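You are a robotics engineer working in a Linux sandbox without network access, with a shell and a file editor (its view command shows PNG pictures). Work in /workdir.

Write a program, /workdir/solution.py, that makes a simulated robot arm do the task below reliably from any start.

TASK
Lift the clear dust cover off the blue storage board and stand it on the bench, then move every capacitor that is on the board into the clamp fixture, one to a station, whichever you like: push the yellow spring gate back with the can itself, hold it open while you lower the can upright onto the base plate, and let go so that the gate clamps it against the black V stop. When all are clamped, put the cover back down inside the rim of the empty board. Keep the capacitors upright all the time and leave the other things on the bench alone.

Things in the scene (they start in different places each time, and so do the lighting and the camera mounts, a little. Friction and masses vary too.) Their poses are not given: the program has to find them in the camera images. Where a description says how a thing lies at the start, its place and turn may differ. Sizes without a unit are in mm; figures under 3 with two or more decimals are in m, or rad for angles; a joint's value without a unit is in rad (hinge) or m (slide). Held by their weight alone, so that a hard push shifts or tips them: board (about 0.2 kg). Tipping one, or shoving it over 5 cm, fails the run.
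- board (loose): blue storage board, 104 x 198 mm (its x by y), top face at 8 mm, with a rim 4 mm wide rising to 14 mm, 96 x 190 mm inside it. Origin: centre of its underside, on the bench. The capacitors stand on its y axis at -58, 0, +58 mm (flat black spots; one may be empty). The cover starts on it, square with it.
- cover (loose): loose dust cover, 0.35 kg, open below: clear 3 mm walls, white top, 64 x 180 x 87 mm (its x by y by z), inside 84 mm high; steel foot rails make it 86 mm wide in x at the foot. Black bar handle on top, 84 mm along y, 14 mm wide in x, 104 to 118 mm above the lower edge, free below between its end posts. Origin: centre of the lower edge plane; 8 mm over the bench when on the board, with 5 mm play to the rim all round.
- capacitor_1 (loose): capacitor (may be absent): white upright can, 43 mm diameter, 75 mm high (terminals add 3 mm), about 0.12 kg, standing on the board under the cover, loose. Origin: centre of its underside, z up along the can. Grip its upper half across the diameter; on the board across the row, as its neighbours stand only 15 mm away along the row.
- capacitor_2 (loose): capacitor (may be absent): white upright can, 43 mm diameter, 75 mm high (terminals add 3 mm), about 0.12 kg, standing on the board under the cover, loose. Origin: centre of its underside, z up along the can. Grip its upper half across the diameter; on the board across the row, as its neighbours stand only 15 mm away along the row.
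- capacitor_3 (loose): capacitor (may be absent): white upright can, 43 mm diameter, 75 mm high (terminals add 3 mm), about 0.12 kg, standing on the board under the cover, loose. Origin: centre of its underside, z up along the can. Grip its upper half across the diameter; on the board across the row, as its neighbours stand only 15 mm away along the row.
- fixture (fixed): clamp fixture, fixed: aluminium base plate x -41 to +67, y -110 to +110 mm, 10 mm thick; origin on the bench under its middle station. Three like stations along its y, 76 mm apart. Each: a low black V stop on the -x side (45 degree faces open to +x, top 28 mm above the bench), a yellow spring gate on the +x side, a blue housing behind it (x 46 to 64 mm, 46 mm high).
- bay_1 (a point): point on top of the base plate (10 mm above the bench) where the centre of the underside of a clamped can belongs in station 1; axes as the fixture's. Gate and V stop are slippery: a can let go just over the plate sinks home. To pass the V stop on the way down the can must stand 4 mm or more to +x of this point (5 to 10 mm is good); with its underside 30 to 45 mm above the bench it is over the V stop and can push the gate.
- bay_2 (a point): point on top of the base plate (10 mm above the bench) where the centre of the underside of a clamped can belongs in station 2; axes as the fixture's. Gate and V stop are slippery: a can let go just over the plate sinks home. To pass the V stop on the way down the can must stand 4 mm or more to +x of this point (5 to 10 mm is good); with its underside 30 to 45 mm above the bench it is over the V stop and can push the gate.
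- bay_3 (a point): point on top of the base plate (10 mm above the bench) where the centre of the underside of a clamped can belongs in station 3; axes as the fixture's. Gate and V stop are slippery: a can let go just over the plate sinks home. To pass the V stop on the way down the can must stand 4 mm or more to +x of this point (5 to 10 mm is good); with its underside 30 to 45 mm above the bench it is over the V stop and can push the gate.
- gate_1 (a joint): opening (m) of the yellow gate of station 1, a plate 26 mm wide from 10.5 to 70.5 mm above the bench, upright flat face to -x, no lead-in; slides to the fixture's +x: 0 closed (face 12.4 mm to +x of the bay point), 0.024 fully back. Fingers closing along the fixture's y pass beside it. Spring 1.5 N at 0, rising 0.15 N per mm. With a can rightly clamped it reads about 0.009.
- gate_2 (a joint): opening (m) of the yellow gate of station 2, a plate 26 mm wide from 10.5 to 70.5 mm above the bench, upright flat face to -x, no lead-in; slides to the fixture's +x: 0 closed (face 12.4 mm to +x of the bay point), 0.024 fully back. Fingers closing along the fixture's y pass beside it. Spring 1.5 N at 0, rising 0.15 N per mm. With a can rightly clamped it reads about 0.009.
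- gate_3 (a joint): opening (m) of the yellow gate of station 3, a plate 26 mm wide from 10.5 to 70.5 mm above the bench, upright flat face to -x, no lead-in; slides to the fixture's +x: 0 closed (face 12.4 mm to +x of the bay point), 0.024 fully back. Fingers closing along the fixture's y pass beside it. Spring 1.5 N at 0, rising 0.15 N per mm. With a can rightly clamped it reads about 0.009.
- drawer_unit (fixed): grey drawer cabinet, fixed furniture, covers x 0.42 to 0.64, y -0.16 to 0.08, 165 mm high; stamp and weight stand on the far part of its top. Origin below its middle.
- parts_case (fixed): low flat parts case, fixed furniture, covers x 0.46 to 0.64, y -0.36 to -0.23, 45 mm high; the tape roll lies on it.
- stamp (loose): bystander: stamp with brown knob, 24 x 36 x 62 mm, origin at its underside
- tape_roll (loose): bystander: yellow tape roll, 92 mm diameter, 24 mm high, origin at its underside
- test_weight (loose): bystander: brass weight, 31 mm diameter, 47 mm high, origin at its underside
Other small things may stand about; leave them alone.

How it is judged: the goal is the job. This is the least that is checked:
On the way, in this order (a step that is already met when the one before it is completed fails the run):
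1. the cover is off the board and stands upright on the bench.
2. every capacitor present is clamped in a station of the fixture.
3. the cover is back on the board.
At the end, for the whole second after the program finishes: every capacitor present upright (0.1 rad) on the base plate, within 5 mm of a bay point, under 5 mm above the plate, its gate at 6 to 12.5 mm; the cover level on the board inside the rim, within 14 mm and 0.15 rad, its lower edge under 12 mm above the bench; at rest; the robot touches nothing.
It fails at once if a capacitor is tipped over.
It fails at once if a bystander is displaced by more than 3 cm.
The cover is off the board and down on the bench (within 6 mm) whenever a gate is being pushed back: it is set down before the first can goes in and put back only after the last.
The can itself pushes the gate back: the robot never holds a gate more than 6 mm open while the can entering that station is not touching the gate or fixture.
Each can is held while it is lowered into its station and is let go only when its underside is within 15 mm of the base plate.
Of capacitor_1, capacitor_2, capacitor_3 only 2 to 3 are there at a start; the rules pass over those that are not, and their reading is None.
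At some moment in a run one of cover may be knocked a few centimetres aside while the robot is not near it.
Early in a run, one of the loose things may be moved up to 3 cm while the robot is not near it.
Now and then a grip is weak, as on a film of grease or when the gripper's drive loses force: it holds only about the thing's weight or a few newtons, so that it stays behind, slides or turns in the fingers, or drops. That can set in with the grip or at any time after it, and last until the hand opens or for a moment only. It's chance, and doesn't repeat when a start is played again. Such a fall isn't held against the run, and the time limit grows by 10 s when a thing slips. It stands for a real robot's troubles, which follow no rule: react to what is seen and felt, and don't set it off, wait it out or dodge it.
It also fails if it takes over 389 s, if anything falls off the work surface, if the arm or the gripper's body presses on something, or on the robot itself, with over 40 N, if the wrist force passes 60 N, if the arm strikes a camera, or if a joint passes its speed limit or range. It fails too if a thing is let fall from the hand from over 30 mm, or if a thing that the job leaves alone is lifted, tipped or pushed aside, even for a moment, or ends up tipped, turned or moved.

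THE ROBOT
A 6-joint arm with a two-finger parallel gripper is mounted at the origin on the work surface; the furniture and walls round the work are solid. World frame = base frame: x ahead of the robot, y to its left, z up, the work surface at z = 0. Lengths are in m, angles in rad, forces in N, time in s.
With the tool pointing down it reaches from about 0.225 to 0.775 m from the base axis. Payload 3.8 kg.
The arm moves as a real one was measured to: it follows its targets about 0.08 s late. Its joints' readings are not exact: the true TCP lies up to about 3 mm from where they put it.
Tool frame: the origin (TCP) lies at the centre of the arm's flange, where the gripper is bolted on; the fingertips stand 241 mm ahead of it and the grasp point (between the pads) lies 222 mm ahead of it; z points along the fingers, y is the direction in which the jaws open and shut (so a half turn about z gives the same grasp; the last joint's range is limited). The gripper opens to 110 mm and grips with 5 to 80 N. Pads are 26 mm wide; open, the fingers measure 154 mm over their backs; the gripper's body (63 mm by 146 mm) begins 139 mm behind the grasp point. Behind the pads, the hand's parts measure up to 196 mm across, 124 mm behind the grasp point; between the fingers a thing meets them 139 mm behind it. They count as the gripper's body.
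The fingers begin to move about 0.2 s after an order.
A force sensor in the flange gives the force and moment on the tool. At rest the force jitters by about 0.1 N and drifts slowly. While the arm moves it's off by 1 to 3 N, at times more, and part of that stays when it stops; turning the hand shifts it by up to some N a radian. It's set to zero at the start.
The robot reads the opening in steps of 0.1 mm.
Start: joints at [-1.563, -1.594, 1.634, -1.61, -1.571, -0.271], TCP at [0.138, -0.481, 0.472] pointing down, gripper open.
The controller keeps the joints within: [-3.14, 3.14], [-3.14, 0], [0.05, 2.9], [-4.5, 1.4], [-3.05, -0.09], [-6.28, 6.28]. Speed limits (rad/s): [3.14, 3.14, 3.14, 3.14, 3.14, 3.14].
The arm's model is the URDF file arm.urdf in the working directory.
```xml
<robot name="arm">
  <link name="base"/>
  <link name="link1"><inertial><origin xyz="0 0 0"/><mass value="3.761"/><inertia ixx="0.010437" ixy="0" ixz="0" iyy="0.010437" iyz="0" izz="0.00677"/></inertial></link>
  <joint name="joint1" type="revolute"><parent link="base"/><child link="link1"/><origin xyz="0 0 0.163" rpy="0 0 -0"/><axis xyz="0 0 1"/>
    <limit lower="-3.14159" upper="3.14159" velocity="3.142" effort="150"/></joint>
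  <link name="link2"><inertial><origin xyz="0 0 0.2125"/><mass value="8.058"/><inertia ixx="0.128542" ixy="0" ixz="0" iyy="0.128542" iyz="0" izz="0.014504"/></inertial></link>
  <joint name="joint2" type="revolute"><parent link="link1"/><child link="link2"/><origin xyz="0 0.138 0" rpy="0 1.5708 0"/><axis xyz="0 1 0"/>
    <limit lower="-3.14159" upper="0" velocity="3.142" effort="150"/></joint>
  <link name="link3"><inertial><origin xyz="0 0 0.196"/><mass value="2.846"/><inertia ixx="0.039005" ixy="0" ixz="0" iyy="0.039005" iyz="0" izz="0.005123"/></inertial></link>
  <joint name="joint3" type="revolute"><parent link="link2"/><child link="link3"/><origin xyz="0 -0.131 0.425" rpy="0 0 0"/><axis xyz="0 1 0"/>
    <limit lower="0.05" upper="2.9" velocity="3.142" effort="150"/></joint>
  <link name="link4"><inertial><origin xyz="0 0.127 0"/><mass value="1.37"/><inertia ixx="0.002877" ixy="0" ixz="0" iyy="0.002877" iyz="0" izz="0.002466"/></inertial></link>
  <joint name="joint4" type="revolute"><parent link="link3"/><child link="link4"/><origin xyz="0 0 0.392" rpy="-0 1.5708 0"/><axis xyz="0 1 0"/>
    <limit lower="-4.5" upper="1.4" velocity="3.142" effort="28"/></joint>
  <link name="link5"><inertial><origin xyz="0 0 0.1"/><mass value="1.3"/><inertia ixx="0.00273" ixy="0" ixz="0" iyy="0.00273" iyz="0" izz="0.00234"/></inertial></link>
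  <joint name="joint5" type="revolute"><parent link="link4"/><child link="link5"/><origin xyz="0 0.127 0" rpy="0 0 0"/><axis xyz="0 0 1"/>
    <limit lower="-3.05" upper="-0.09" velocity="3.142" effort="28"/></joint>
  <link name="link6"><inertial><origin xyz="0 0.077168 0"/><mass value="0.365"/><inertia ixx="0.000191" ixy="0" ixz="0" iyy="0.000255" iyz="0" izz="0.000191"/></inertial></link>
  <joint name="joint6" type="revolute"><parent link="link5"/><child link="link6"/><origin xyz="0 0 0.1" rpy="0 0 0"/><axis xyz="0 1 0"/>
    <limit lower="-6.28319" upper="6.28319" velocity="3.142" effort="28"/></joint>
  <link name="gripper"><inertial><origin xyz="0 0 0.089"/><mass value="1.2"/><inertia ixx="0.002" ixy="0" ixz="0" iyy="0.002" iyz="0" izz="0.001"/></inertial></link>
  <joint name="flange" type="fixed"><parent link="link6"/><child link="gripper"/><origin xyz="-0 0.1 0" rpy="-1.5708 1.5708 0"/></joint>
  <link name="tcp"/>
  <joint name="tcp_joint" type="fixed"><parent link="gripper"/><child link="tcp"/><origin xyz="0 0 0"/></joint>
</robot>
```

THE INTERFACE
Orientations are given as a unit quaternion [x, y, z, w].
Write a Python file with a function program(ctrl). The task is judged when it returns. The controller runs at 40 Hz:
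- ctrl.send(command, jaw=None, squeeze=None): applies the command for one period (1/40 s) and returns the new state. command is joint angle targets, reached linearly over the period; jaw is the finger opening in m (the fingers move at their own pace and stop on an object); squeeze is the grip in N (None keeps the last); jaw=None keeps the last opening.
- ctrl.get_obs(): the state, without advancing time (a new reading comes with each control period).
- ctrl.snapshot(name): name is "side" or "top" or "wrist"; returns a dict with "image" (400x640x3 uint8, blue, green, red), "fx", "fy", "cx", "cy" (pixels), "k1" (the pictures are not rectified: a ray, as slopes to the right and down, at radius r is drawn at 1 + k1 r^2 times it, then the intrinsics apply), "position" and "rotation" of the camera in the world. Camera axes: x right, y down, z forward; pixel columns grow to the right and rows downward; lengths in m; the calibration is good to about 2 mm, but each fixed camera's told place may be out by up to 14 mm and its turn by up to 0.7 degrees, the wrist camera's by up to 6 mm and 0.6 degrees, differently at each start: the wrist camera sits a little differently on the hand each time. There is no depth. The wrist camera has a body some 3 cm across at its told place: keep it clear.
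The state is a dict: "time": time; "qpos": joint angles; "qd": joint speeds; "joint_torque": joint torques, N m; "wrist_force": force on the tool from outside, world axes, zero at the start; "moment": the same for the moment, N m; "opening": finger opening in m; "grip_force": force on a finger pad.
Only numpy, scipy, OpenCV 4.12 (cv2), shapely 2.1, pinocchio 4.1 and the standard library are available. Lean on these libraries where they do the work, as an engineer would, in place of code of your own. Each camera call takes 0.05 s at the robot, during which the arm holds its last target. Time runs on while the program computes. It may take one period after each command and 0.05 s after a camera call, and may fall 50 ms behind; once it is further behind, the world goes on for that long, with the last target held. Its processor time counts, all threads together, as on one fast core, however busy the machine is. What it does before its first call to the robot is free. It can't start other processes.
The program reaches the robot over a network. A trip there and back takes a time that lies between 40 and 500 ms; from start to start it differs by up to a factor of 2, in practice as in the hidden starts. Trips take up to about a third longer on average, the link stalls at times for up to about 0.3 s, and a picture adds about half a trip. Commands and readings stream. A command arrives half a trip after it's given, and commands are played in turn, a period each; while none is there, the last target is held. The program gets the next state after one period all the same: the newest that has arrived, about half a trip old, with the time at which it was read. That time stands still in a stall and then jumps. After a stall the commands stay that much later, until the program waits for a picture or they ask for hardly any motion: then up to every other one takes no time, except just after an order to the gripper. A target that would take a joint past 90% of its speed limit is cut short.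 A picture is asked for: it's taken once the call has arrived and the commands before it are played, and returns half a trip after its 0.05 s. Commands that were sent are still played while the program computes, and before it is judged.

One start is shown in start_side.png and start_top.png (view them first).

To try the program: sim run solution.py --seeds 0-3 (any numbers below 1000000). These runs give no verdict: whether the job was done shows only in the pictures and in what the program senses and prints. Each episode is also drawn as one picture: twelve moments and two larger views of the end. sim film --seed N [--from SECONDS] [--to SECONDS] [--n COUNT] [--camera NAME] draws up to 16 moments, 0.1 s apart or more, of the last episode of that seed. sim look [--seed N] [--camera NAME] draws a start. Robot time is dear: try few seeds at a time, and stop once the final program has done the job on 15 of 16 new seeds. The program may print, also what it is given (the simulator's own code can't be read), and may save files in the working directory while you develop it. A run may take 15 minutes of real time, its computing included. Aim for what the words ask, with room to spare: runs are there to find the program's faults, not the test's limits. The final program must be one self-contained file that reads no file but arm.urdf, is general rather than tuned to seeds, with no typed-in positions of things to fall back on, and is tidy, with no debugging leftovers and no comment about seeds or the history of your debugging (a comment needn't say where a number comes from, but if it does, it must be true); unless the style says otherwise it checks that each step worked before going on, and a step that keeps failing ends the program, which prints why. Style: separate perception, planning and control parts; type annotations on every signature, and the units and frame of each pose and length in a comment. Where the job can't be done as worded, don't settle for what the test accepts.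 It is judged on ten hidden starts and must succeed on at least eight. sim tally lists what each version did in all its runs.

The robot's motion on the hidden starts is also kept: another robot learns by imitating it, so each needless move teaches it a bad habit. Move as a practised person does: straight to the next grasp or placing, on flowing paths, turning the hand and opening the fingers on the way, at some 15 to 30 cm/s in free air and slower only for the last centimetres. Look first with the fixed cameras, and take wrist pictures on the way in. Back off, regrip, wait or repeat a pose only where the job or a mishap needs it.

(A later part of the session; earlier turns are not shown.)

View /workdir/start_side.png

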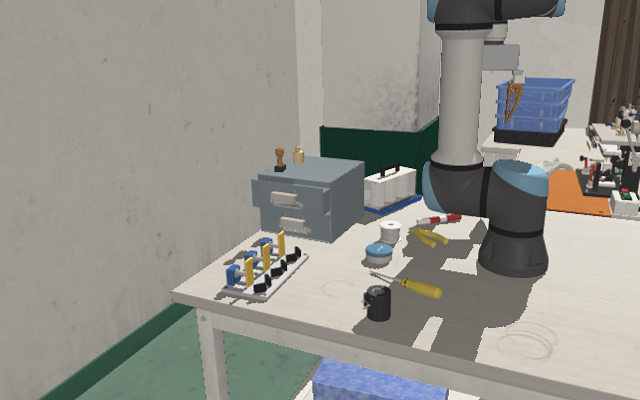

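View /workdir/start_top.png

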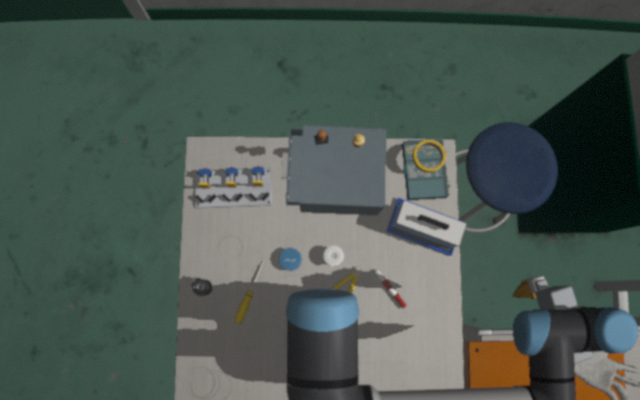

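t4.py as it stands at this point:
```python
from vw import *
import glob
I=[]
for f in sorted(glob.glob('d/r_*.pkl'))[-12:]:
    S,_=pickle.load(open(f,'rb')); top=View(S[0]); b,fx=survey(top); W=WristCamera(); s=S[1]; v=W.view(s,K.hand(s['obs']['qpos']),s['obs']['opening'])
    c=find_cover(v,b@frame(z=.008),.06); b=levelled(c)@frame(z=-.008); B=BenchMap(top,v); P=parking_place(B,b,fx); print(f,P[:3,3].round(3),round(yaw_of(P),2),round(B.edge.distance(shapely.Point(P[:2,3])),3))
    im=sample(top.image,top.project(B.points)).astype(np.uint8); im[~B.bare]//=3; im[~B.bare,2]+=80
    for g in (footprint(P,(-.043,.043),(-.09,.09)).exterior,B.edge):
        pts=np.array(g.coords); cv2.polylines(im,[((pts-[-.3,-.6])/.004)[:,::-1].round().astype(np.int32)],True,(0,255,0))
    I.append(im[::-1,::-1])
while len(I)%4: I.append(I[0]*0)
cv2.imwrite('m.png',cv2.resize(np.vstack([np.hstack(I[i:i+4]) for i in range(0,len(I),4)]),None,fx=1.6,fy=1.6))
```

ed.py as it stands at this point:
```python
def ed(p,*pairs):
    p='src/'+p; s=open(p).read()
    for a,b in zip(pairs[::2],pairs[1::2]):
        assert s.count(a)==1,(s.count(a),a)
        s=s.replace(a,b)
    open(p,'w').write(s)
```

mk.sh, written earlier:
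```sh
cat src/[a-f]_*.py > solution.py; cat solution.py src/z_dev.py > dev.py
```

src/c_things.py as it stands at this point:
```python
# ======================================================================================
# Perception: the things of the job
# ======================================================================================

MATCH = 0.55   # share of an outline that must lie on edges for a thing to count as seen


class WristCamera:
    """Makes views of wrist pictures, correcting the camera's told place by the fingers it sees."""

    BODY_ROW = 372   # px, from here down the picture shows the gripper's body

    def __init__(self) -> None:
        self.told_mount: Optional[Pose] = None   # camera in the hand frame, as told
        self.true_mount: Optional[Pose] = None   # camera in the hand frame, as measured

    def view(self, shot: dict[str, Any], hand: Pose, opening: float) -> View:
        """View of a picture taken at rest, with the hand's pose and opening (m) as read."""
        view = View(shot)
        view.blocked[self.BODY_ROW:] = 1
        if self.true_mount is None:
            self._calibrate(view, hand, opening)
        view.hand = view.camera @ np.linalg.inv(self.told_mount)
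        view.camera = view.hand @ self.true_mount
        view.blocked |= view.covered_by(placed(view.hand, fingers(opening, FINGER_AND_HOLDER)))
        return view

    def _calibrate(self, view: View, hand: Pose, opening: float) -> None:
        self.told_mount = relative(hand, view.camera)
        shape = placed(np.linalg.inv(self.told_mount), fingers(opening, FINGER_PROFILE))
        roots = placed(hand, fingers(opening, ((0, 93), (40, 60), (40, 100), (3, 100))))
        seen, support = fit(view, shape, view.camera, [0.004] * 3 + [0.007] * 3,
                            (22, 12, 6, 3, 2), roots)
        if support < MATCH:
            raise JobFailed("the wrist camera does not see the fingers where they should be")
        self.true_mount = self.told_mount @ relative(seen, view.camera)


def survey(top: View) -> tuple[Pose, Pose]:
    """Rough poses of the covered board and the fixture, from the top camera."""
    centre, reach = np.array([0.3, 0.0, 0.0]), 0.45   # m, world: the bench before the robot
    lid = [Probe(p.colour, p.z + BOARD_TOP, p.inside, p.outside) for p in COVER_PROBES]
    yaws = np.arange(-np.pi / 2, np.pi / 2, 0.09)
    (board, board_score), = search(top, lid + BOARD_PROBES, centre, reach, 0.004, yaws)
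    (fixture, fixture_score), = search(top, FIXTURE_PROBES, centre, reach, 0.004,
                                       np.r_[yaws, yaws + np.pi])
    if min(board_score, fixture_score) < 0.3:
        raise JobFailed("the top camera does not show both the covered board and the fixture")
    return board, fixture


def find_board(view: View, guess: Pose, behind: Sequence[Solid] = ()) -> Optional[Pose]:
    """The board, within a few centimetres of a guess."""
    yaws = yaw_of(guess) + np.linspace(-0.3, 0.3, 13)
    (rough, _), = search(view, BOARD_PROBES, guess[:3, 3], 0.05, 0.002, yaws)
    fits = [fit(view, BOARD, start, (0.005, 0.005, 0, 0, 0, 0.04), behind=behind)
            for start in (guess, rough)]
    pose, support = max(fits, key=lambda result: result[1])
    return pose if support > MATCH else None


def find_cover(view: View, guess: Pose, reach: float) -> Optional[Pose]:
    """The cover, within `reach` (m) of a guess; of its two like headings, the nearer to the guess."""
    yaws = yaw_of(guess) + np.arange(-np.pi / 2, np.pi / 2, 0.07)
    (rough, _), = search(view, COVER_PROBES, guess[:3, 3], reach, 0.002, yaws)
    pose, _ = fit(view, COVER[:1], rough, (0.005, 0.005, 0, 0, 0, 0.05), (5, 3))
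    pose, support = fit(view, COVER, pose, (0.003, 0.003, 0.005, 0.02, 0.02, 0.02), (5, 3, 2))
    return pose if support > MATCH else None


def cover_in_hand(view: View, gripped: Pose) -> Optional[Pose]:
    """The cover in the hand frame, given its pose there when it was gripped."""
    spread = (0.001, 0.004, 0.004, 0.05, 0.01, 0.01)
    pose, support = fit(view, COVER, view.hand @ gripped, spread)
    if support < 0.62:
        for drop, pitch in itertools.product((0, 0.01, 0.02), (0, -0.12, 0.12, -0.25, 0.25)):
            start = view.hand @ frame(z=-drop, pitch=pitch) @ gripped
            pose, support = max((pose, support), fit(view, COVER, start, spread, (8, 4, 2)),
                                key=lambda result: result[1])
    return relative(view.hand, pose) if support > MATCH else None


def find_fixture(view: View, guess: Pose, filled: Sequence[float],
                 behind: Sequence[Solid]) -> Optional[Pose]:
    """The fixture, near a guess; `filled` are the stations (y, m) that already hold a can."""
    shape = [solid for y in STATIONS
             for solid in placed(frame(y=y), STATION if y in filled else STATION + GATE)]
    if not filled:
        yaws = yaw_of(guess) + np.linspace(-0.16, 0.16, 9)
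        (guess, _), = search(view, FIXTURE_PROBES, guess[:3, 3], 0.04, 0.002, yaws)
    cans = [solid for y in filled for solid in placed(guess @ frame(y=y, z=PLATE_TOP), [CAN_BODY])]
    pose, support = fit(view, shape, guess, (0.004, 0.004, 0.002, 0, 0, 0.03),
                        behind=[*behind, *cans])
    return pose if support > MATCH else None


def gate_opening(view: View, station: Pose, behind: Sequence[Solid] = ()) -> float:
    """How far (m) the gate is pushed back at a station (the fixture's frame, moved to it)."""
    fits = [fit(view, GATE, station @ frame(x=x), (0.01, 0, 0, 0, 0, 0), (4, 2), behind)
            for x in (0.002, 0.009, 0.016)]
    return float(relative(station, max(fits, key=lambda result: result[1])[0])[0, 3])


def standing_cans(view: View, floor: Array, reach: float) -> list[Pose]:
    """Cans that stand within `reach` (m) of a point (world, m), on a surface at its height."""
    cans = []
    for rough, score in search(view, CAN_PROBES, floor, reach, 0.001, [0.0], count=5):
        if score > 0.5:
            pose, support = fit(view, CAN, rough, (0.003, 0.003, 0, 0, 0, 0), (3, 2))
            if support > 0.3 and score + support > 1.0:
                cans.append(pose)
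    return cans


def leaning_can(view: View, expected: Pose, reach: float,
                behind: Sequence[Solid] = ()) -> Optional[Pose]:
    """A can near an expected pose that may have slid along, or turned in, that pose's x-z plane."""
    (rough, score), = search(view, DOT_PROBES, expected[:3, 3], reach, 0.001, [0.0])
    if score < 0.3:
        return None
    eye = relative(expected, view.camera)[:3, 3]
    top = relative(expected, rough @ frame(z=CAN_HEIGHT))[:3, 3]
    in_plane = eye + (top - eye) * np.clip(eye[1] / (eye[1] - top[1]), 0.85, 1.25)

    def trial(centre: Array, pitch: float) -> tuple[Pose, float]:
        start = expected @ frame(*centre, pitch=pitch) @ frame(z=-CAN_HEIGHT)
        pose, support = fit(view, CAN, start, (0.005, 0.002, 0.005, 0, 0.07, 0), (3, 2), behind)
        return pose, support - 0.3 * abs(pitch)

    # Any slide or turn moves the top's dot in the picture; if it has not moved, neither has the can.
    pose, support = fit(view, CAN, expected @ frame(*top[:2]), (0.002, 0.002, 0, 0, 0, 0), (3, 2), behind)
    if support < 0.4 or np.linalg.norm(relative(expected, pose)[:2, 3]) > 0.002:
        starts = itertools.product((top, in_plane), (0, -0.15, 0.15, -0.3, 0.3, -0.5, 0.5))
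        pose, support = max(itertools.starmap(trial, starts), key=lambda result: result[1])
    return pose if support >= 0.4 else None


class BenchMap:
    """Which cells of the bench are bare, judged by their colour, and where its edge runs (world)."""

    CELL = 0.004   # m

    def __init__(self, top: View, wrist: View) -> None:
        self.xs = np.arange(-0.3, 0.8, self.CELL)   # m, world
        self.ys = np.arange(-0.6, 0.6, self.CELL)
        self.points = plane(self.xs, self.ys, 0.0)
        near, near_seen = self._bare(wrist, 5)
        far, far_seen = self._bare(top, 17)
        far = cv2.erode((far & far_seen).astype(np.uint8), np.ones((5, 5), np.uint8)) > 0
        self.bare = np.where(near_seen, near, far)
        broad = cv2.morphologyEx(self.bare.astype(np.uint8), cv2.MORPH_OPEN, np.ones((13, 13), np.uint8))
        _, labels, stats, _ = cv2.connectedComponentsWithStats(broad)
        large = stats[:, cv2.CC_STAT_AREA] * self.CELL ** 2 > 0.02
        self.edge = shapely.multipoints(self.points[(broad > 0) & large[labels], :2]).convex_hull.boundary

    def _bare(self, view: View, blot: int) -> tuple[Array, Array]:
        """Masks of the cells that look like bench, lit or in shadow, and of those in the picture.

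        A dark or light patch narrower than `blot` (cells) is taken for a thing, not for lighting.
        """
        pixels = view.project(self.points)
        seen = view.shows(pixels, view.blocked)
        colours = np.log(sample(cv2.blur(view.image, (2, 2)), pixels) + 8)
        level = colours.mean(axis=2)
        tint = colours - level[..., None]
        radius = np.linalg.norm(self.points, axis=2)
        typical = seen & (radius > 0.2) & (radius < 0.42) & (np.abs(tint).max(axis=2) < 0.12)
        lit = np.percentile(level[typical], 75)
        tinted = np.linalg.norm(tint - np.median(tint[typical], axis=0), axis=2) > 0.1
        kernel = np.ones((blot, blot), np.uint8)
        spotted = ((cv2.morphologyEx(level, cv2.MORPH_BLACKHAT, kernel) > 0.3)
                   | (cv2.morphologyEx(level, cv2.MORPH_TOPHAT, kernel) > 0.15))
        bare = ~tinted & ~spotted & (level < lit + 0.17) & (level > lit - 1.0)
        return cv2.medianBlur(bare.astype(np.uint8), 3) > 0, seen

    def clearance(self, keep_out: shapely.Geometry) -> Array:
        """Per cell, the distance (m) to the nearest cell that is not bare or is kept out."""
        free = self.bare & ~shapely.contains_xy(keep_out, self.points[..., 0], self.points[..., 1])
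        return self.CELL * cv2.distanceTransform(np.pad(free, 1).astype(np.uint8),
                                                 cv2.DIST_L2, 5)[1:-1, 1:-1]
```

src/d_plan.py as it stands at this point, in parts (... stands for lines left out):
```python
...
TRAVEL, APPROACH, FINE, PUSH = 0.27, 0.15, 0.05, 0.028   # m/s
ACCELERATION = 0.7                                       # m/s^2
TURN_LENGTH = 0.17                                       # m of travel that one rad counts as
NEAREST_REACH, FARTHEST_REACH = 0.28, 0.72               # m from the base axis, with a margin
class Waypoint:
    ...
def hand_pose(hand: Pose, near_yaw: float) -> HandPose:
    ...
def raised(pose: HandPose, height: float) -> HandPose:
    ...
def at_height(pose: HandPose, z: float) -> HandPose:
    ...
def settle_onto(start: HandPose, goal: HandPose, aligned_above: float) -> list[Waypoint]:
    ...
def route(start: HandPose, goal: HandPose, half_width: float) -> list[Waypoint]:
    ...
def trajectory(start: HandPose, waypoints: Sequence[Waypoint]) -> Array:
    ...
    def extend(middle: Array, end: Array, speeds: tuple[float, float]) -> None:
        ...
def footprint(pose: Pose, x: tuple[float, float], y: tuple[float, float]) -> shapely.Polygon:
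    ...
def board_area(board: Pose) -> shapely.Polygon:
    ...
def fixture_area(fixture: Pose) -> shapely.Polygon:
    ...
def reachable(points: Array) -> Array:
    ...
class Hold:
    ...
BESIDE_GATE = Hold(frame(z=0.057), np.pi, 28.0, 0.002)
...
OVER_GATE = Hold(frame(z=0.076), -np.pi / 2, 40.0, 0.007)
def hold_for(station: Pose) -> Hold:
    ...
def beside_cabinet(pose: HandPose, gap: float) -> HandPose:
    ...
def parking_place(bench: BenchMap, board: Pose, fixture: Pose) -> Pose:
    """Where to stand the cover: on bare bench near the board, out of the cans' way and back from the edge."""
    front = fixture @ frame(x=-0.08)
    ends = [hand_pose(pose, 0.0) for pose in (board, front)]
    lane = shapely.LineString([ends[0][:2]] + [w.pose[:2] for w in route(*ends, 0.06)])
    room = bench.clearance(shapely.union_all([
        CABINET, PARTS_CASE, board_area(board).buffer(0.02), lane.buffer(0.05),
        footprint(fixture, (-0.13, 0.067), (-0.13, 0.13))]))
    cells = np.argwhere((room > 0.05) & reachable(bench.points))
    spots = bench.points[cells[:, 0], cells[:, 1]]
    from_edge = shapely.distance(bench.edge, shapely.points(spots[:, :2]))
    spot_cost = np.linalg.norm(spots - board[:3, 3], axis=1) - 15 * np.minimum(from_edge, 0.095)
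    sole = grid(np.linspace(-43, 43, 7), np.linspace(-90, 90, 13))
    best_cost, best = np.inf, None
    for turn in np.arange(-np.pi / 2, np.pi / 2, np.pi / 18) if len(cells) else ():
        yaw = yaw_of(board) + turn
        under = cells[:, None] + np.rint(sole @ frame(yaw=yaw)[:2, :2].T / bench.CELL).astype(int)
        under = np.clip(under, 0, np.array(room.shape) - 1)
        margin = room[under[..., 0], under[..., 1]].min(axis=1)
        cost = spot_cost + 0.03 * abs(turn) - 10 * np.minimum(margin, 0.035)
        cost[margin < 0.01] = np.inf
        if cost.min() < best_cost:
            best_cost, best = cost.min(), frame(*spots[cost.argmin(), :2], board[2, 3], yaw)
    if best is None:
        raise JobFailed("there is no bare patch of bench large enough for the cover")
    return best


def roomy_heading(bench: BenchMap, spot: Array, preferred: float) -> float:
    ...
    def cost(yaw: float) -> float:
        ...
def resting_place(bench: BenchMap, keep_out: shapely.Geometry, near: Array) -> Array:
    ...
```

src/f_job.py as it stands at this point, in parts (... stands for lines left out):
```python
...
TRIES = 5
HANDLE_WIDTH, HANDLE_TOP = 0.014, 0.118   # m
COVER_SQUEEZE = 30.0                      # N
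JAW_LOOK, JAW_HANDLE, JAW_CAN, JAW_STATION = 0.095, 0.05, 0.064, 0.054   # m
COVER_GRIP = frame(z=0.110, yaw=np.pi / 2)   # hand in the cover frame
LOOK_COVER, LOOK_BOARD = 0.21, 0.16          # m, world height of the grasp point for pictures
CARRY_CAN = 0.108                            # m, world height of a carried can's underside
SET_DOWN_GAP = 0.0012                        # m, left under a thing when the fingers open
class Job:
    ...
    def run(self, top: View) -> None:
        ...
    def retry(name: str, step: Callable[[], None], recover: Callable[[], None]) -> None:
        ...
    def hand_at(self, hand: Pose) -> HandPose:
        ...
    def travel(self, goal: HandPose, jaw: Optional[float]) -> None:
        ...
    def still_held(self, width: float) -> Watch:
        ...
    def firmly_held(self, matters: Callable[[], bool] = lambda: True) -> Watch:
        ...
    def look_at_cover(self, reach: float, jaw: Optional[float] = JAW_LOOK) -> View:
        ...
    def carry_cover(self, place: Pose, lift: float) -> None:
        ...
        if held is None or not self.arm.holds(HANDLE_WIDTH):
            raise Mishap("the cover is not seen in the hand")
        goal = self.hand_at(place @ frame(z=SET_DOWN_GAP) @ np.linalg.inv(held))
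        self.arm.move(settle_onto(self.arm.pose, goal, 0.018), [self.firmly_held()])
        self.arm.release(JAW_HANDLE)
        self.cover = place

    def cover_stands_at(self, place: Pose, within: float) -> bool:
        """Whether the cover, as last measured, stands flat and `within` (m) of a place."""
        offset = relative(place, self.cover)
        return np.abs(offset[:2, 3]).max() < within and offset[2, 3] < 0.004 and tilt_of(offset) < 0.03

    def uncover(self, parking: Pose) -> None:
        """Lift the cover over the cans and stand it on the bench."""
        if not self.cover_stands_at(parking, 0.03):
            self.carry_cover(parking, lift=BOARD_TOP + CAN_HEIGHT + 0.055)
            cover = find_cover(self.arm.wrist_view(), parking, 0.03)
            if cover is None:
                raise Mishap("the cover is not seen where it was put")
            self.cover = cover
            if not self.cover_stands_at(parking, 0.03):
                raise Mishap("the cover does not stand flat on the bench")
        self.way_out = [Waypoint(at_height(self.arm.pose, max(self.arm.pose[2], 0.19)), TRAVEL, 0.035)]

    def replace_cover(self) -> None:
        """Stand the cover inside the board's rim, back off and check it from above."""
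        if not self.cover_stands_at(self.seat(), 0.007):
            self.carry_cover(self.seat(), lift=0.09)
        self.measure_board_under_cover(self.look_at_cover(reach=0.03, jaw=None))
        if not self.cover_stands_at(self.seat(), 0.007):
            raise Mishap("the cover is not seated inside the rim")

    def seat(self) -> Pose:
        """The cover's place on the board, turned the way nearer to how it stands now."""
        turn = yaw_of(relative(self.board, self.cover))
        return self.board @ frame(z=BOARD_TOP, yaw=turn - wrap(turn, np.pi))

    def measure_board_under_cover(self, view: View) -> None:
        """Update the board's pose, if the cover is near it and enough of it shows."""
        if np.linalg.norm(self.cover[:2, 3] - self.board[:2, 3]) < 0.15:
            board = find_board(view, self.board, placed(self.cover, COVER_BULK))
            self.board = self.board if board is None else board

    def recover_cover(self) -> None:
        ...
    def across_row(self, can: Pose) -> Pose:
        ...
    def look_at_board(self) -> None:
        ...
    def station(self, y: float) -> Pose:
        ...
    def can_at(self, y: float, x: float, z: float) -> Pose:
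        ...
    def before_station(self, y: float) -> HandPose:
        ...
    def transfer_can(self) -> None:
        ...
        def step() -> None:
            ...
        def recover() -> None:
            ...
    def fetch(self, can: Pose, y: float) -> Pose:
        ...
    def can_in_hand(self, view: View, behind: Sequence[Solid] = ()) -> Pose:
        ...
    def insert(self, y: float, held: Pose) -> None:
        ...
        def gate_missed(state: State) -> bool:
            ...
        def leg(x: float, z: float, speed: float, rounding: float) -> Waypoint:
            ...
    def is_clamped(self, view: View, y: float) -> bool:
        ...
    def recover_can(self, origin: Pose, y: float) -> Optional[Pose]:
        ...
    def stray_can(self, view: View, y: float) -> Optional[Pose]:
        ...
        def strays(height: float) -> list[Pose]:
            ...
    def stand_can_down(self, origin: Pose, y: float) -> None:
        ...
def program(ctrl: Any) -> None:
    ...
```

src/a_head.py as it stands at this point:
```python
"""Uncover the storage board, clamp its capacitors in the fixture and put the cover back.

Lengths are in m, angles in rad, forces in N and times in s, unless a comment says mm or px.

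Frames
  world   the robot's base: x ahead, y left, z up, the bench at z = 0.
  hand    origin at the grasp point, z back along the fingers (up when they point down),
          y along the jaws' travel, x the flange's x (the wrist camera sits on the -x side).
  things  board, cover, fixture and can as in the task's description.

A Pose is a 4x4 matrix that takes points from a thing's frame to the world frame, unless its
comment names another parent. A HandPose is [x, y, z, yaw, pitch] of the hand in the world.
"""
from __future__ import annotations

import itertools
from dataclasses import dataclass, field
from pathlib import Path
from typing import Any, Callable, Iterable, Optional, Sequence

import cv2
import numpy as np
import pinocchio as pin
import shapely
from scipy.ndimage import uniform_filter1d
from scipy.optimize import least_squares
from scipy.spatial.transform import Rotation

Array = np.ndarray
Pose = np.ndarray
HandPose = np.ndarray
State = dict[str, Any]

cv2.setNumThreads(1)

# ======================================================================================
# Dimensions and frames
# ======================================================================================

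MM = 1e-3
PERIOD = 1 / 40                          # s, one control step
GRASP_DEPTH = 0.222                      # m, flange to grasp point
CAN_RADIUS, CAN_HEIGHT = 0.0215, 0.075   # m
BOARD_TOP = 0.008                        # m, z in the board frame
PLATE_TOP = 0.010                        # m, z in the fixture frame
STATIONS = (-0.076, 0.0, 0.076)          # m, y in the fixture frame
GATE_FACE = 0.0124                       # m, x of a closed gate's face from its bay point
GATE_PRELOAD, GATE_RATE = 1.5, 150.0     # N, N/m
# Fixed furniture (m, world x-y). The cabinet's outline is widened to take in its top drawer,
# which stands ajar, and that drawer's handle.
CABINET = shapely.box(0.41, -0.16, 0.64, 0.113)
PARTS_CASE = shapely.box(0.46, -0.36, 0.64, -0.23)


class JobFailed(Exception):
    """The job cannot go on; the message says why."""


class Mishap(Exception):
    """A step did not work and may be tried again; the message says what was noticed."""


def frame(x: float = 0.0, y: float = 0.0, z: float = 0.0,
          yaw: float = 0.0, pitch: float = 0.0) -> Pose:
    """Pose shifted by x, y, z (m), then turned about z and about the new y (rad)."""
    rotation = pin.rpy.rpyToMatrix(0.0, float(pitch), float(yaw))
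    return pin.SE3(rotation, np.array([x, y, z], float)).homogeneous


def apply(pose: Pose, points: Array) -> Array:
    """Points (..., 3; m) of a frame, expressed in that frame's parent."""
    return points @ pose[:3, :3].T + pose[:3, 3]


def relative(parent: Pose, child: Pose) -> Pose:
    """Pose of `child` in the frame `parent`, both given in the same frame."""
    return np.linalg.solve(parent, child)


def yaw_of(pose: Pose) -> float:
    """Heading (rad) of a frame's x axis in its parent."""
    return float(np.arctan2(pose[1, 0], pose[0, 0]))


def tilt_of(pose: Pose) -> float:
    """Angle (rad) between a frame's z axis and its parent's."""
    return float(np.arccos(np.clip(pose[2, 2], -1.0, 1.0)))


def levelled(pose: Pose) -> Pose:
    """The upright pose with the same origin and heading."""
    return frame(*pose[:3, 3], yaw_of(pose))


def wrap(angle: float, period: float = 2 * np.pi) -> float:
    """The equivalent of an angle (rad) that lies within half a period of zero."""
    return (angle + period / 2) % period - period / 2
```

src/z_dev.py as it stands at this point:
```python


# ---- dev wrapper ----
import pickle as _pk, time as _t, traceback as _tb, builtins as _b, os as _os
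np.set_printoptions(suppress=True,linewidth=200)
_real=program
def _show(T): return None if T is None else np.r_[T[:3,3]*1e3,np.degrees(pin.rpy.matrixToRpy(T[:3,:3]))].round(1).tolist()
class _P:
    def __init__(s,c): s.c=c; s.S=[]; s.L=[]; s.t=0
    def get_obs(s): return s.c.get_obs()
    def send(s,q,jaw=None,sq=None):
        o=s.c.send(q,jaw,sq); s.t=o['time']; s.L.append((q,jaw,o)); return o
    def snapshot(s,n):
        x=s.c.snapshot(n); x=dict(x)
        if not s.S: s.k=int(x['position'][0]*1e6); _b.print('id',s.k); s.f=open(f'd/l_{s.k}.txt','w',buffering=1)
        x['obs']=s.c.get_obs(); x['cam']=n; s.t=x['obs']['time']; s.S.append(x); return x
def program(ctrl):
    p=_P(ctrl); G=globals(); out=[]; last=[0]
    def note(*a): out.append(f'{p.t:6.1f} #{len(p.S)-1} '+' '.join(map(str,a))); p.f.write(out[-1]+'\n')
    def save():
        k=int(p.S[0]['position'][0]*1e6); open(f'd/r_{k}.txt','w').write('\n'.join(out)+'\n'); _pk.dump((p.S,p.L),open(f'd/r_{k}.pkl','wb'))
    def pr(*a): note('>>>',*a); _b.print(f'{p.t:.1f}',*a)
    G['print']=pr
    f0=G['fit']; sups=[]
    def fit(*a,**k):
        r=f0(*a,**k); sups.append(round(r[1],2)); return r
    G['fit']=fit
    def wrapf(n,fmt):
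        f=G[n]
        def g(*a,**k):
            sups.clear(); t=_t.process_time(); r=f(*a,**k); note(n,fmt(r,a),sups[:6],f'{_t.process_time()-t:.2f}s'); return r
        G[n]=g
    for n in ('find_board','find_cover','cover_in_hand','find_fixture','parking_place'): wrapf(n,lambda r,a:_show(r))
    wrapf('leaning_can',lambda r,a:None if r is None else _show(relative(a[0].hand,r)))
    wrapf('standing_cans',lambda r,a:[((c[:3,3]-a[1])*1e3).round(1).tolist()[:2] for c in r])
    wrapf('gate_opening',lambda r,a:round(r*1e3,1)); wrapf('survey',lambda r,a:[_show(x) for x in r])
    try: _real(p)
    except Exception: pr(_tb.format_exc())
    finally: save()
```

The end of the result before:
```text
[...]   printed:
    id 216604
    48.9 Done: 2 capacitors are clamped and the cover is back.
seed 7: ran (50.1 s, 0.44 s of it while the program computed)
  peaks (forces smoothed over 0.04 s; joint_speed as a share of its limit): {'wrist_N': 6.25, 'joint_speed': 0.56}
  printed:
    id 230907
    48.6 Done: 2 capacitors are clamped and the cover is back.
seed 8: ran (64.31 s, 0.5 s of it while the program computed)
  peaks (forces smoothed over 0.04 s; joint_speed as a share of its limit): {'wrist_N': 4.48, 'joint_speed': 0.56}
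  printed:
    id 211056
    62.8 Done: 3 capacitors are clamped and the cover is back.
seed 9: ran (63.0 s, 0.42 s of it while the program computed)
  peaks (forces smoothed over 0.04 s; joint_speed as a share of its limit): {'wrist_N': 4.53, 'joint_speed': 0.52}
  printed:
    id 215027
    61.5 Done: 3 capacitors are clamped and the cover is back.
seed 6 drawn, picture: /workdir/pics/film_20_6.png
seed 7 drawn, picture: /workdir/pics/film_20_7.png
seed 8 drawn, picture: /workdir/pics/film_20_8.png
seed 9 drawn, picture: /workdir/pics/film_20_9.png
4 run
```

```bash
cd /workdir; python3 t4.py; grep -h -E "parking|find_cover" d/l_216604.txt d/l_230907.txt d/l_211056.txt d/l_215027.txt; cat d/l_216604.txt
```

View /workdir/m.png

View /workdir/pics/film_20_9.png

```text
d/r_200548.pkl [ 0.112 -0.3   -0.   ] -1.87 0.096
d/r_209552.pkl [ 0.044 -0.28  -0.   ] -0.1 0.113
d/r_211056.pkl [ 0.1   -0.296 -0.001] -1.84 0.1
d/r_212361.pkl [ 0.14  -0.288 -0.001] -1.86 0.106
d/r_215027.pkl [ 0.172 -0.312  0.   ] -1.63 0.096
d/r_216604.pkl [ 0.144 -0.292 -0.   ] -1.7 0.107
d/r_224883.pkl [ 0.192 -0.292 -0.001] -0.95 0.108
d/r_230907.pkl [ 0.12  -0.304 -0.   ] -1.86 0.098
d/r_231598.pkl [ 0.1   -0.284 -0.001] -2.03 0.105
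d/r_235429.pkl [ 0.136 -0.296 -0.001] -1.94 0.096
d/r_239203.pkl [ 0.052 -0.276 -0.001] -0.59 0.124
d/r_241716.pkl [ 0.084 -0.284  0.   ] 1.07 0.106
   3.2 #1 find_cover [367.5, -260.6, 7.5, -0.1, -0.2, -37.7] [0.94, 0.92] 0.06s
   3.2 #1 parking_place [144.0, -292.0, -0.5, 0.0, 0.0, -97.7] [] 0.05s
   9.7 #3 find_cover [144.3, -290.7, -1.4, 0.2, 0.3, -97.4] [0.7, 0.89] 0.06s
  41.6 #12 find_cover [141.8, -279.2, -2.3, 0.4, 0.0, -101.0] [0.94, 0.93] 0.07s
  48.9 #14 find_cover [365.6, -261.9, 7.7, -0.3, -0.4, -37.3] [0.94, 0.95] 0.03s
   3.0 #1 find_cover [370.8, -260.8, 7.7, -0.2, -0.3, -16.8] [0.97, 0.91] 0.06s
   3.0 #1 parking_place [120.0, -304.0, -0.3, 0.0, 0.0, -106.8] [] 0.06s
   9.8 #3 find_cover [120.6, -303.2, -0.8, -0.1, 0.1, -106.9] [0.32, 0.93] 0.09s
  40.9 #12 find_cover [51.5, -282.1, -1.3, -0.1, -0.0, -106.9] [1.0, 0.91] 0.07s
  48.6 #14 find_cover [371.6, -259.6, 7.3, 0.2, 0.0, 163.6] [0.89, 0.95] 0.09s
   3.2 #1 find_cover [371.8, -280.3, 6.8, -0.1, -0.0, -25.7] [0.92, 0.93] 0.06s
   3.2 #1 parking_place [100.0, -296.0, -1.2, 0.0, 0.0, -105.7] [] 0.05s
  10.0 #3 find_cover [100.2, -294.9, -1.5, 0.3, 0.3, -105.5] [0.79, 0.87] 0.07s
  55.2 #16 find_cover [112.8, -272.6, -2.7, 0.4, -0.6, -112.3] [0.94, 0.86] 0.08s
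  62.8 #18 find_cover [372.0, -280.1, 7.2, 0.2, 0.1, -25.8] [0.89, 0.93] 0.06s
   3.2 #1 find_cover [387.5, -255.8, 8.4, 0.2, -0.0, -13.3] [0.94, 0.95] 0.07s
   3.2 #1 parking_place [172.0, -312.0, 0.4, 0.0, 0.0, -93.3] [] 0.05s
   9.9 #3 find_cover [171.9, -310.4, -0.0, 0.1, 0.5, -93.0] [0.85, 0.85] 0.08s
  53.8 #16 find_cover [126.5, -357.1, -0.1, -0.2, 0.4, -93.3] [0.88, 0.97] 0.04s
  61.5 #18 find_cover [386.5, -259.7, 9.0, -0.6, -0.0, -13.9] [0.94, 0.98] 0.06s
   0.3 #0 survey [[368.0, -264.0, 0.0, 0.0, 0.0, -38.4], [516.0, 244.0, 0.0, 0.0, 0.0, -7.5]] [] 0.46s
   3.2 #1 find_cover [367.5, -260.6, 7.5, -0.1, -0.2, -37.7] [0.94, 0.92] 0.06s
   3.2 #1 parking_place [144.0, -292.0, -0.5, 0.0, 0.0, -97.7] [] 0.05s
   8.1 #2 cover_in_hand [1.0, -0.2, -111.4, 0.3, -0.0, -90.2] [0.79] 0.03s
   9.7 #3 find_cover [144.3, -290.7, -1.4, 0.2, 0.3, -97.4] [0.7, 0.89] 0.06s
  12.2 #4 find_board [366.2, -260.7, -0.5, 0.0, 0.0, -37.3] [0.99, 0.99] 0.04s
  12.2 #4 standing_cans [[0.9, 2.1], [-35.6, -45.8]] [0.98, 0.94] 0.06s
  18.6 #5 leaning_can [0.5, 0.0, -57.0, 0.0, 0.0, 0.0] [0.82] 0.02s
  18.6 #5 find_fixture [520.5, 245.3, 0.8, 0.0, 0.0, -7.2] [0.89] 0.05s
  21.4 #6 gate_opening 12.1 [0.0, 0.73, 0.73] 0.03s
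  21.4 #6 leaning_can [0.4, 0.1, -57.0, 0.0, 0.0, 0.0] [0.84] 0.03s
  22.4 #7 standing_cans [[-0.3, 0.7]] [0.56] 0.03s
  22.4 #7 gate_opening 9.0 [0.0, 0.71, 0.0] 0.02s
  27.0 #8 find_board [366.1, -260.5, -0.5, 0.0, 0.0, -37.3] [0.98, 0.98] 0.04s
  27.0 #8 standing_cans [[-35.6, -46.0]] [0.97] 0.03s
  33.1 #9 leaning_can [0.6, -0.1, -57.0, -0.0, -0.0, 0.0] [0.8] 0.03s
  33.1 #9 find_fixture [520.7, 244.9, 0.7, 0.0, 0.0, -7.1] [0.89] 0.04s
  35.7 #10 gate_opening 12.0 [0.0, 0.66, 0.73] 0.02s
  35.7 #10 leaning_can [0.4, 0.0, -57.0, 0.0, -0.0, 0.0] [0.64] 0.03s
  36.6 #11 standing_cans [[-0.3, 0.8]] [0.52] 0.04s
  36.6 #11 gate_opening 8.9 [0.0, 0.76, 0.0] 0.02s
  41.6 #12 find_cover [141.8, -279.2, -2.3, 0.4, 0.0, -101.0] [0.94, 0.93] 0.07s
  46.2 #13 cover_in_hand [0.4, 0.3, -108.9, 0.3, 0.2, -90.0] [0.76] 0.03s
  48.9 #14 find_cover [365.6, -261.9, 7.7, -0.3, -0.4, -37.3] [0.94, 0.95] 0.03s
  48.9 #14 find_board [365.8, -261.1, -0.5, 0.0, 0.0, -37.2] [0.99, 0.99] 0.02s
  48.9 #14 >>> Done: 2 capacitors are clamped and the cover is back.
```

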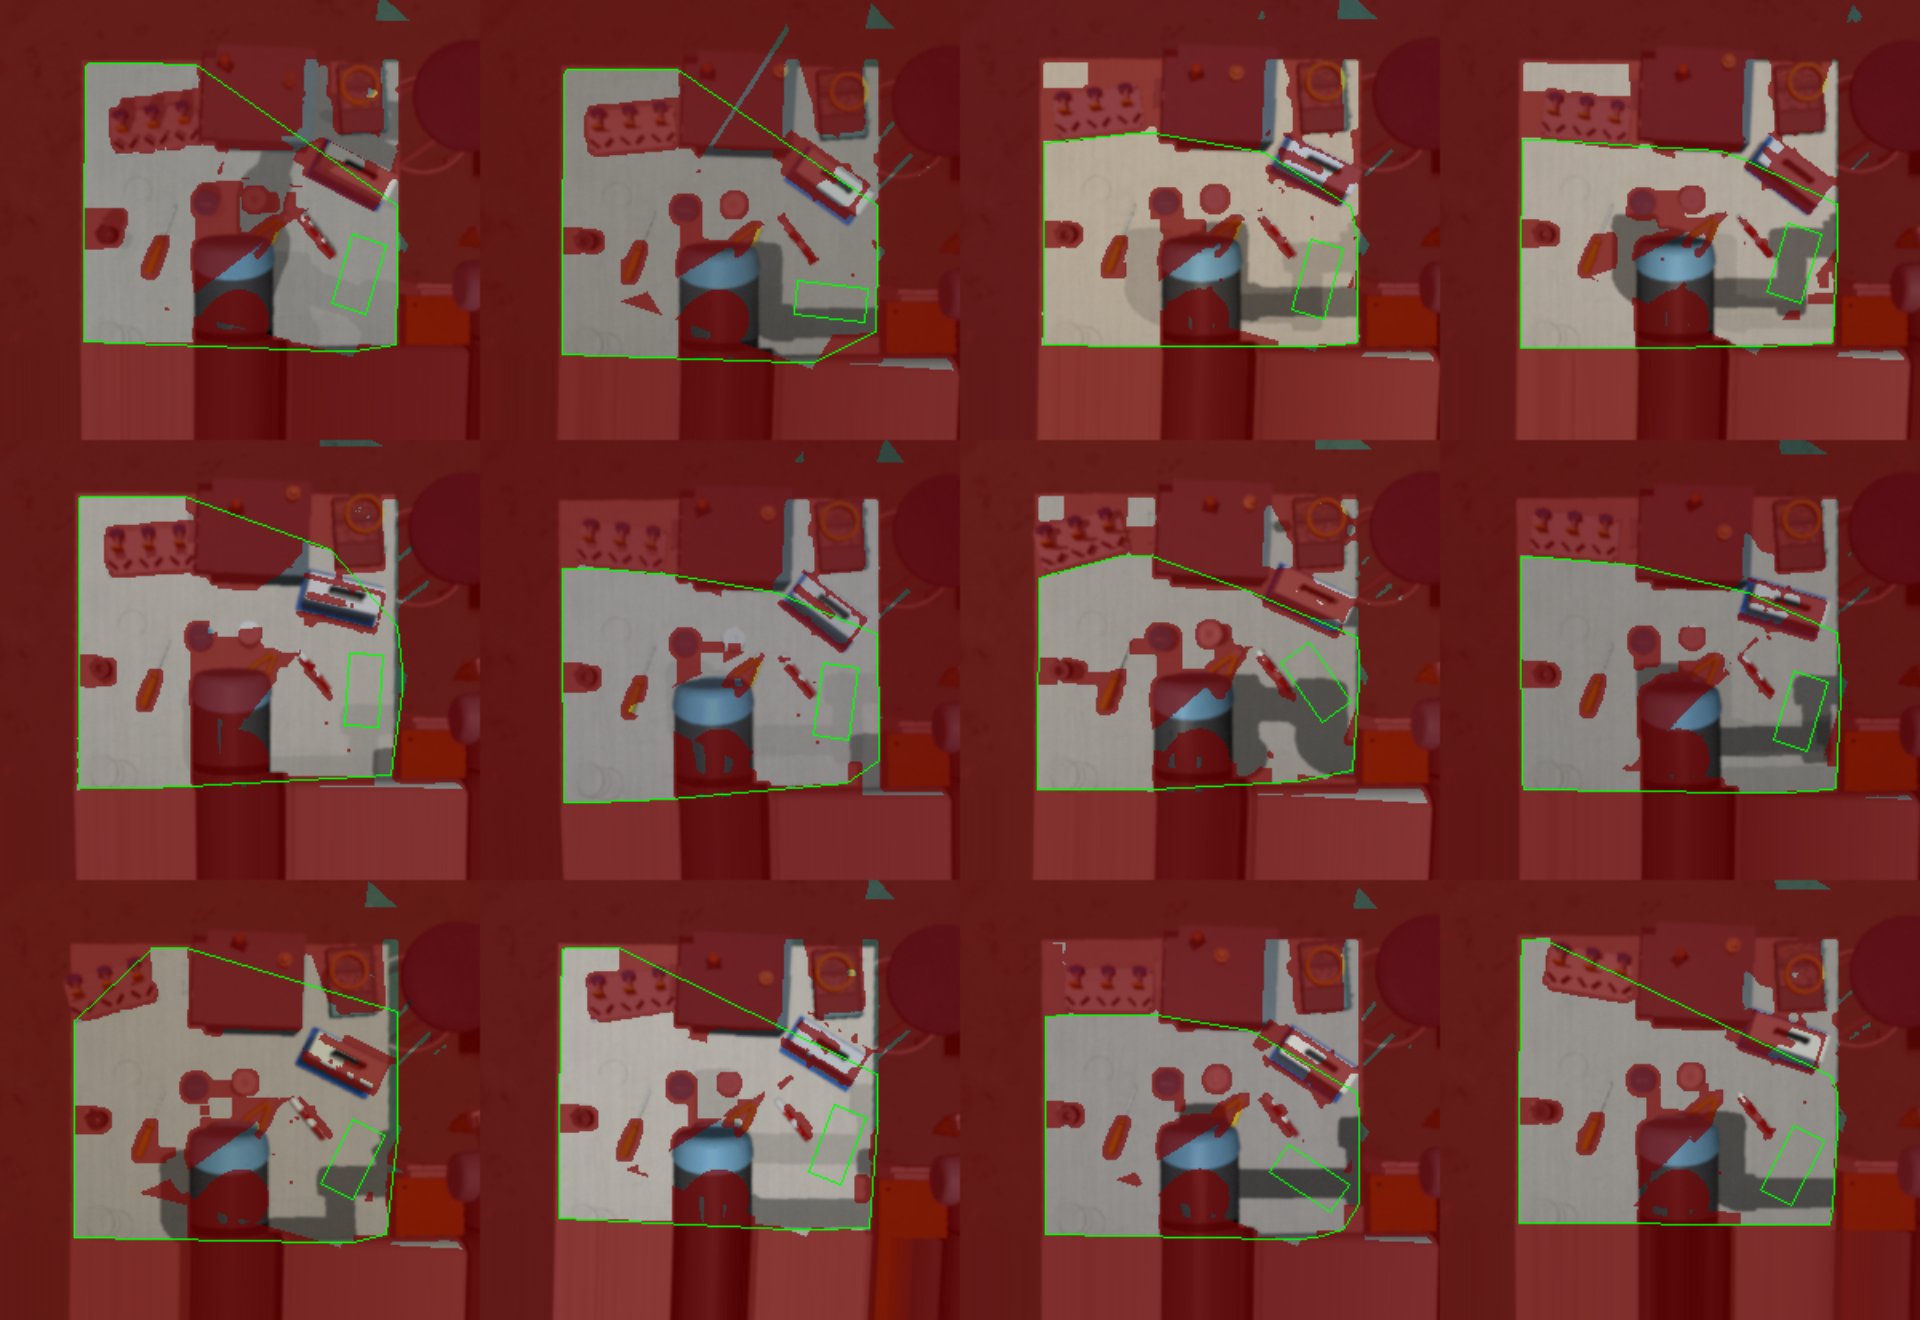

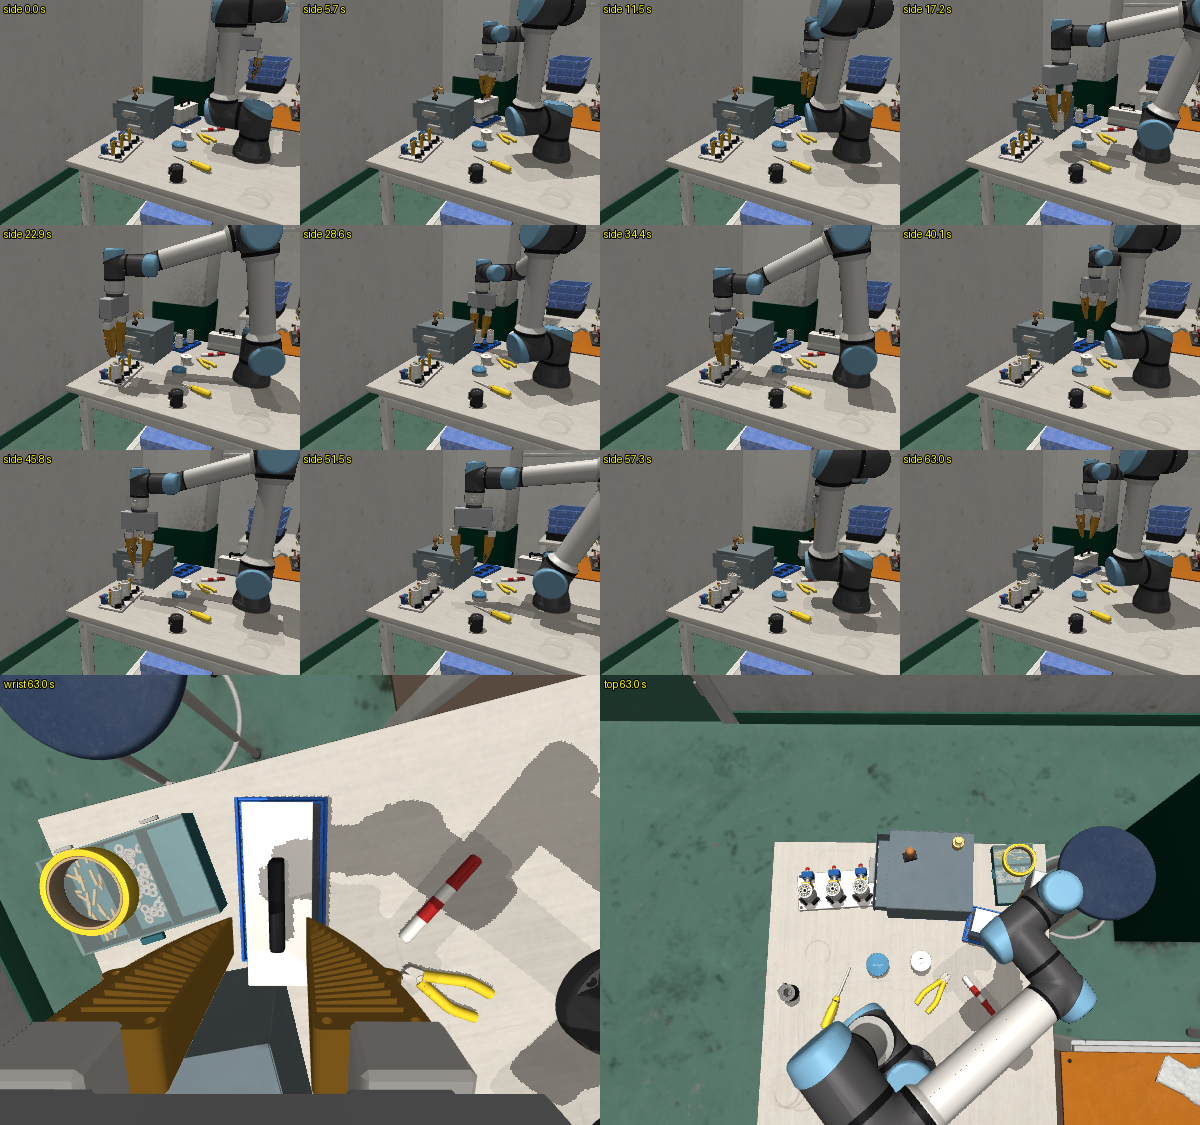

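```bash
cd /workdir; tail -6 d/l_215027.txt; python3 - <<'E'
from ed import ed
ed('c_things.py','''        bare = ~tinted & ~spotted &''','''        spotted = cv2.morphologyEx(spotted.astype(np.uint8), cv2.MORPH_OPEN, np.ones((3, 3), np.uint8)) > 0
        bare = ~tinted & ~spotted &''')
ed('d_plan.py','from_edge, 0.095','from_edge, 0.11')
ed('f_job.py','''    def cover_stands_at(self, place: Pose, within: float) -> bool:
        """Whether the cover, as last measured, stands flat and `within` (m) of a place."""
        offset = relative(place, self.cover)
        return np.abs(offset[:2, 3]).max() < within and offset[2, 3] < 0.004 and tilt_of(offset) < 0.03
''','''    def cover_is_parked(self, parking: Pose) -> bool:
        """Whether the cover, as last measured, stands flat on the bench at its parking place."""
        offset = relative(parking, self.cover)
        return np.abs(offset[:2, 3]).max() < 0.03 and offset[2, 3] < 0.005 and tilt_of(offset) < 0.05

    def cover_is_seated(self) -> bool:
        """Whether the cover, as last measured, stands flat on the board inside the rim."""
        offset = relative(self.board @ frame(z=BOARD_TOP), self.cover)
        return np.abs(offset[:2, 3]).max() < 0.0065 and offset[2, 3] < 0.0025 and tilt_of(offset) < 0.025
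''','''        if not self.cover_stands_at(parking, 0.03):
            self.carry''','''        if not self.cover_is_parked(parking):
            self.carry''','self.cover_stands_at(parking, 0.03)','self.cover_is_parked(parking)',
'''        if not self.cover_stands_at(self.seat(), 0.007):
            self.carry_cover(self.seat(), lift=0.09)''','''        if not self.cover_is_seated():
            self.carry_cover(self.board @ frame(z=BOARD_TOP), lift=0.09)''','self.cover_stands_at(self.seat(), 0.007)','self.cover_is_seated()',
'''    def seat(self) -> Pose:
        """The cover's place on the board, turned the way nearer to how it stands now."""
        turn = yaw_of(relative(self.board, self.cover))
        return self.board @ frame(z=BOARD_TOP, yaw=turn - wrap(turn, np.pi))

''','')
ed('a_head.py','''def wrap(angle: float, period: float = 2 * np.pi) -> float:
    """The equivalent of an angle (rad) that lies within half a period of zero."""
    return (angle + period / 2) % period - period / 2''','''def wrap(angle: float) -> float:
    """The equivalent of an angle (rad) that lies within half a turn of zero."""
    return (angle + np.pi) % (2 * np.pi) - np.pi''')
ed('z_dev.py','''        o=s.c.send(q,jaw,sq);''','''        if jaw==0: s.g+=1; s.n=0; s.fake=False; s.sq=sq
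        elif jaw is not None: s.fake=False
        s.n+=1
        f=INJECT.get(s.g)
        if f and s.t>0:
            h=_K.hand(q)[:3,3]
            if not hasattr(s,'f%d'%s.g) and eval(f[1],{'x':h[0],'y':h[1],'z':h[2],'n':s.n}):
                setattr(s,'f%d'%s.g,s.n); _b.print(f'{s.t:.1f} INJECT',f,h.round(3))
                if f[0]=='fake': s.fake=True
                if f[0]=='weak': sq=5.
                if f[0]=='drop': jaw=.05 if s.L[-1][2]['opening']>.03 else .022
            elif f[0]=='drop' and s.n==getattr(s,'f%d'%s.g,-99)+10 and jaw is None: jaw=0.
        o=s.c.send(q,jaw,sq)
        if s.fake: o=dict(o); o['grip_force']*=.3
       ''','s.L=[]; s.t=0','s.L=[]; s.t=0; s.g=0; s.n=0; s.fake=False','_real=program','_real=program; INJECT={}; _K=Kinematics()')
E
sh mk.sh; python3 t4.py
(cat dev.py; echo "INJECT={2:('fake','y>-.08'),4:('fake','y>.1 and z<.097'),6:('drop','y>-.05')}") > inj1.py
(cat dev.py; echo "INJECT={1:('drop','x<.22'),3:('drop','y>.1 and z<.13'),5:('drop','y>.1 and z<.09')}") > inj2.py
sim run inj1.py --seeds 9; sim run inj2.py --seeds 8
```

```text
  49.6 #15 gate_opening 8.7 [0.0, 0.75, 0.0] 0.01s
  53.8 #16 find_cover [126.5, -357.1, -0.1, -0.2, 0.4, -93.3] [0.88, 0.97] 0.04s
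  58.9 #17 cover_in_hand [1.5, 0.4, -109.8, 0.6, 0.1, -90.0] [0.93] 0.04s
  61.5 #18 find_cover [386.5, -259.7, 9.0, -0.6, -0.0, -13.9] [0.94, 0.98] 0.06s
  61.5 #18 find_board [387.2, -258.5, 0.4, 0.0, 0.0, -13.8] [0.99, 0.99] 0.05s
  61.5 #18 >>> Done: 3 capacitors are clamped and the cover is back.
d/r_200548.pkl [ 0.08  -0.272 -0.   ] 0.92 0.125
d/r_209552.pkl [ 0.068 -0.272 -0.   ] 0.07 0.122
d/r_211056.pkl [ 0.1   -0.288 -0.001] -2.02 0.114
d/r_212361.pkl [ 0.108 -0.28  -0.001] -1.86 0.112
d/r_215027.pkl [ 0.076 -0.272  0.   ] 0.82 0.124
d/r_216604.pkl [ 0.076 -0.272 -0.   ] 0.04 0.128
d/r_224883.pkl [ 0.192 -0.288 -0.001] -0.95 0.112
d/r_230907.pkl [ 0.084 -0.276 -0.   ] 0.93 0.124
d/r_231598.pkl [ 0.108 -0.28  -0.001] 0.94 0.11
d/r_235429.pkl [ 0.084 -0.268 -0.001] -2.12 0.12
d/r_239203.pkl [ 0.092 -0.288 -0.001] -1.98 0.112
d/r_241716.pkl [ 0.084 -0.284  0.   ] 1.07 0.114
seed 9: ran (80.34 s, 0.9 s of it while the program computed)
  peaks (forces smoothed over 0.04 s; joint_speed as a share of its limit): {'wrist_N': 4.22, 'joint_speed': 0.52}
  printed:
    id 215027
    16.1 INJECT ('fake', 'y>-.08') [ 0.35  -0.074  0.163]
    16.3 clamping a can: the grip lost its force
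    38.6 INJECT ('fake', 'y>.1 and z<.097') [0.481 0.211 0.097]
    38.8 clamping a can: the grip lost its force; looking whether it is down all the same
    39.4 clamping a can: the can has not gone down into its station
    55.2 clamping a can: the grip lost its force
    78.8 Done: 3 capacitors are clamped and the cover is back.
seed 9 drawn, picture: /workdir/pics/film_21_9.png
1 run
seed 8: ran (78.13 s, 1.2 s of it while the program computed)
  peaks (forces smoothed over 0.04 s; joint_speed as a share of its limit): {'wrist_N': 14.95, 'joint_speed': 0.55}
  printed:
    id 211056
    6.6 INJECT ('drop', 'x<.22') [ 0.215 -0.285  0.248]
    7.3 taking the cover off: it slipped out of the fingers
    23.9 INJECT ('drop', 'y>.1 and z<.13') [0.458 0.321 0.127]
    24.6 clamping a can: the grip lost its force; looking whether it is down all the same
    25.2 clamping a can: the can is not seen in the hand
    48.7 INJECT ('drop', 'y>.1 and z<.09') [0.513 0.256 0.09 ]
    76.6 Done: 3 capacitors are clamped and the cover is back.
seed 8 drawn, picture: /workdir/pics/film_22_8.png
1 run
```

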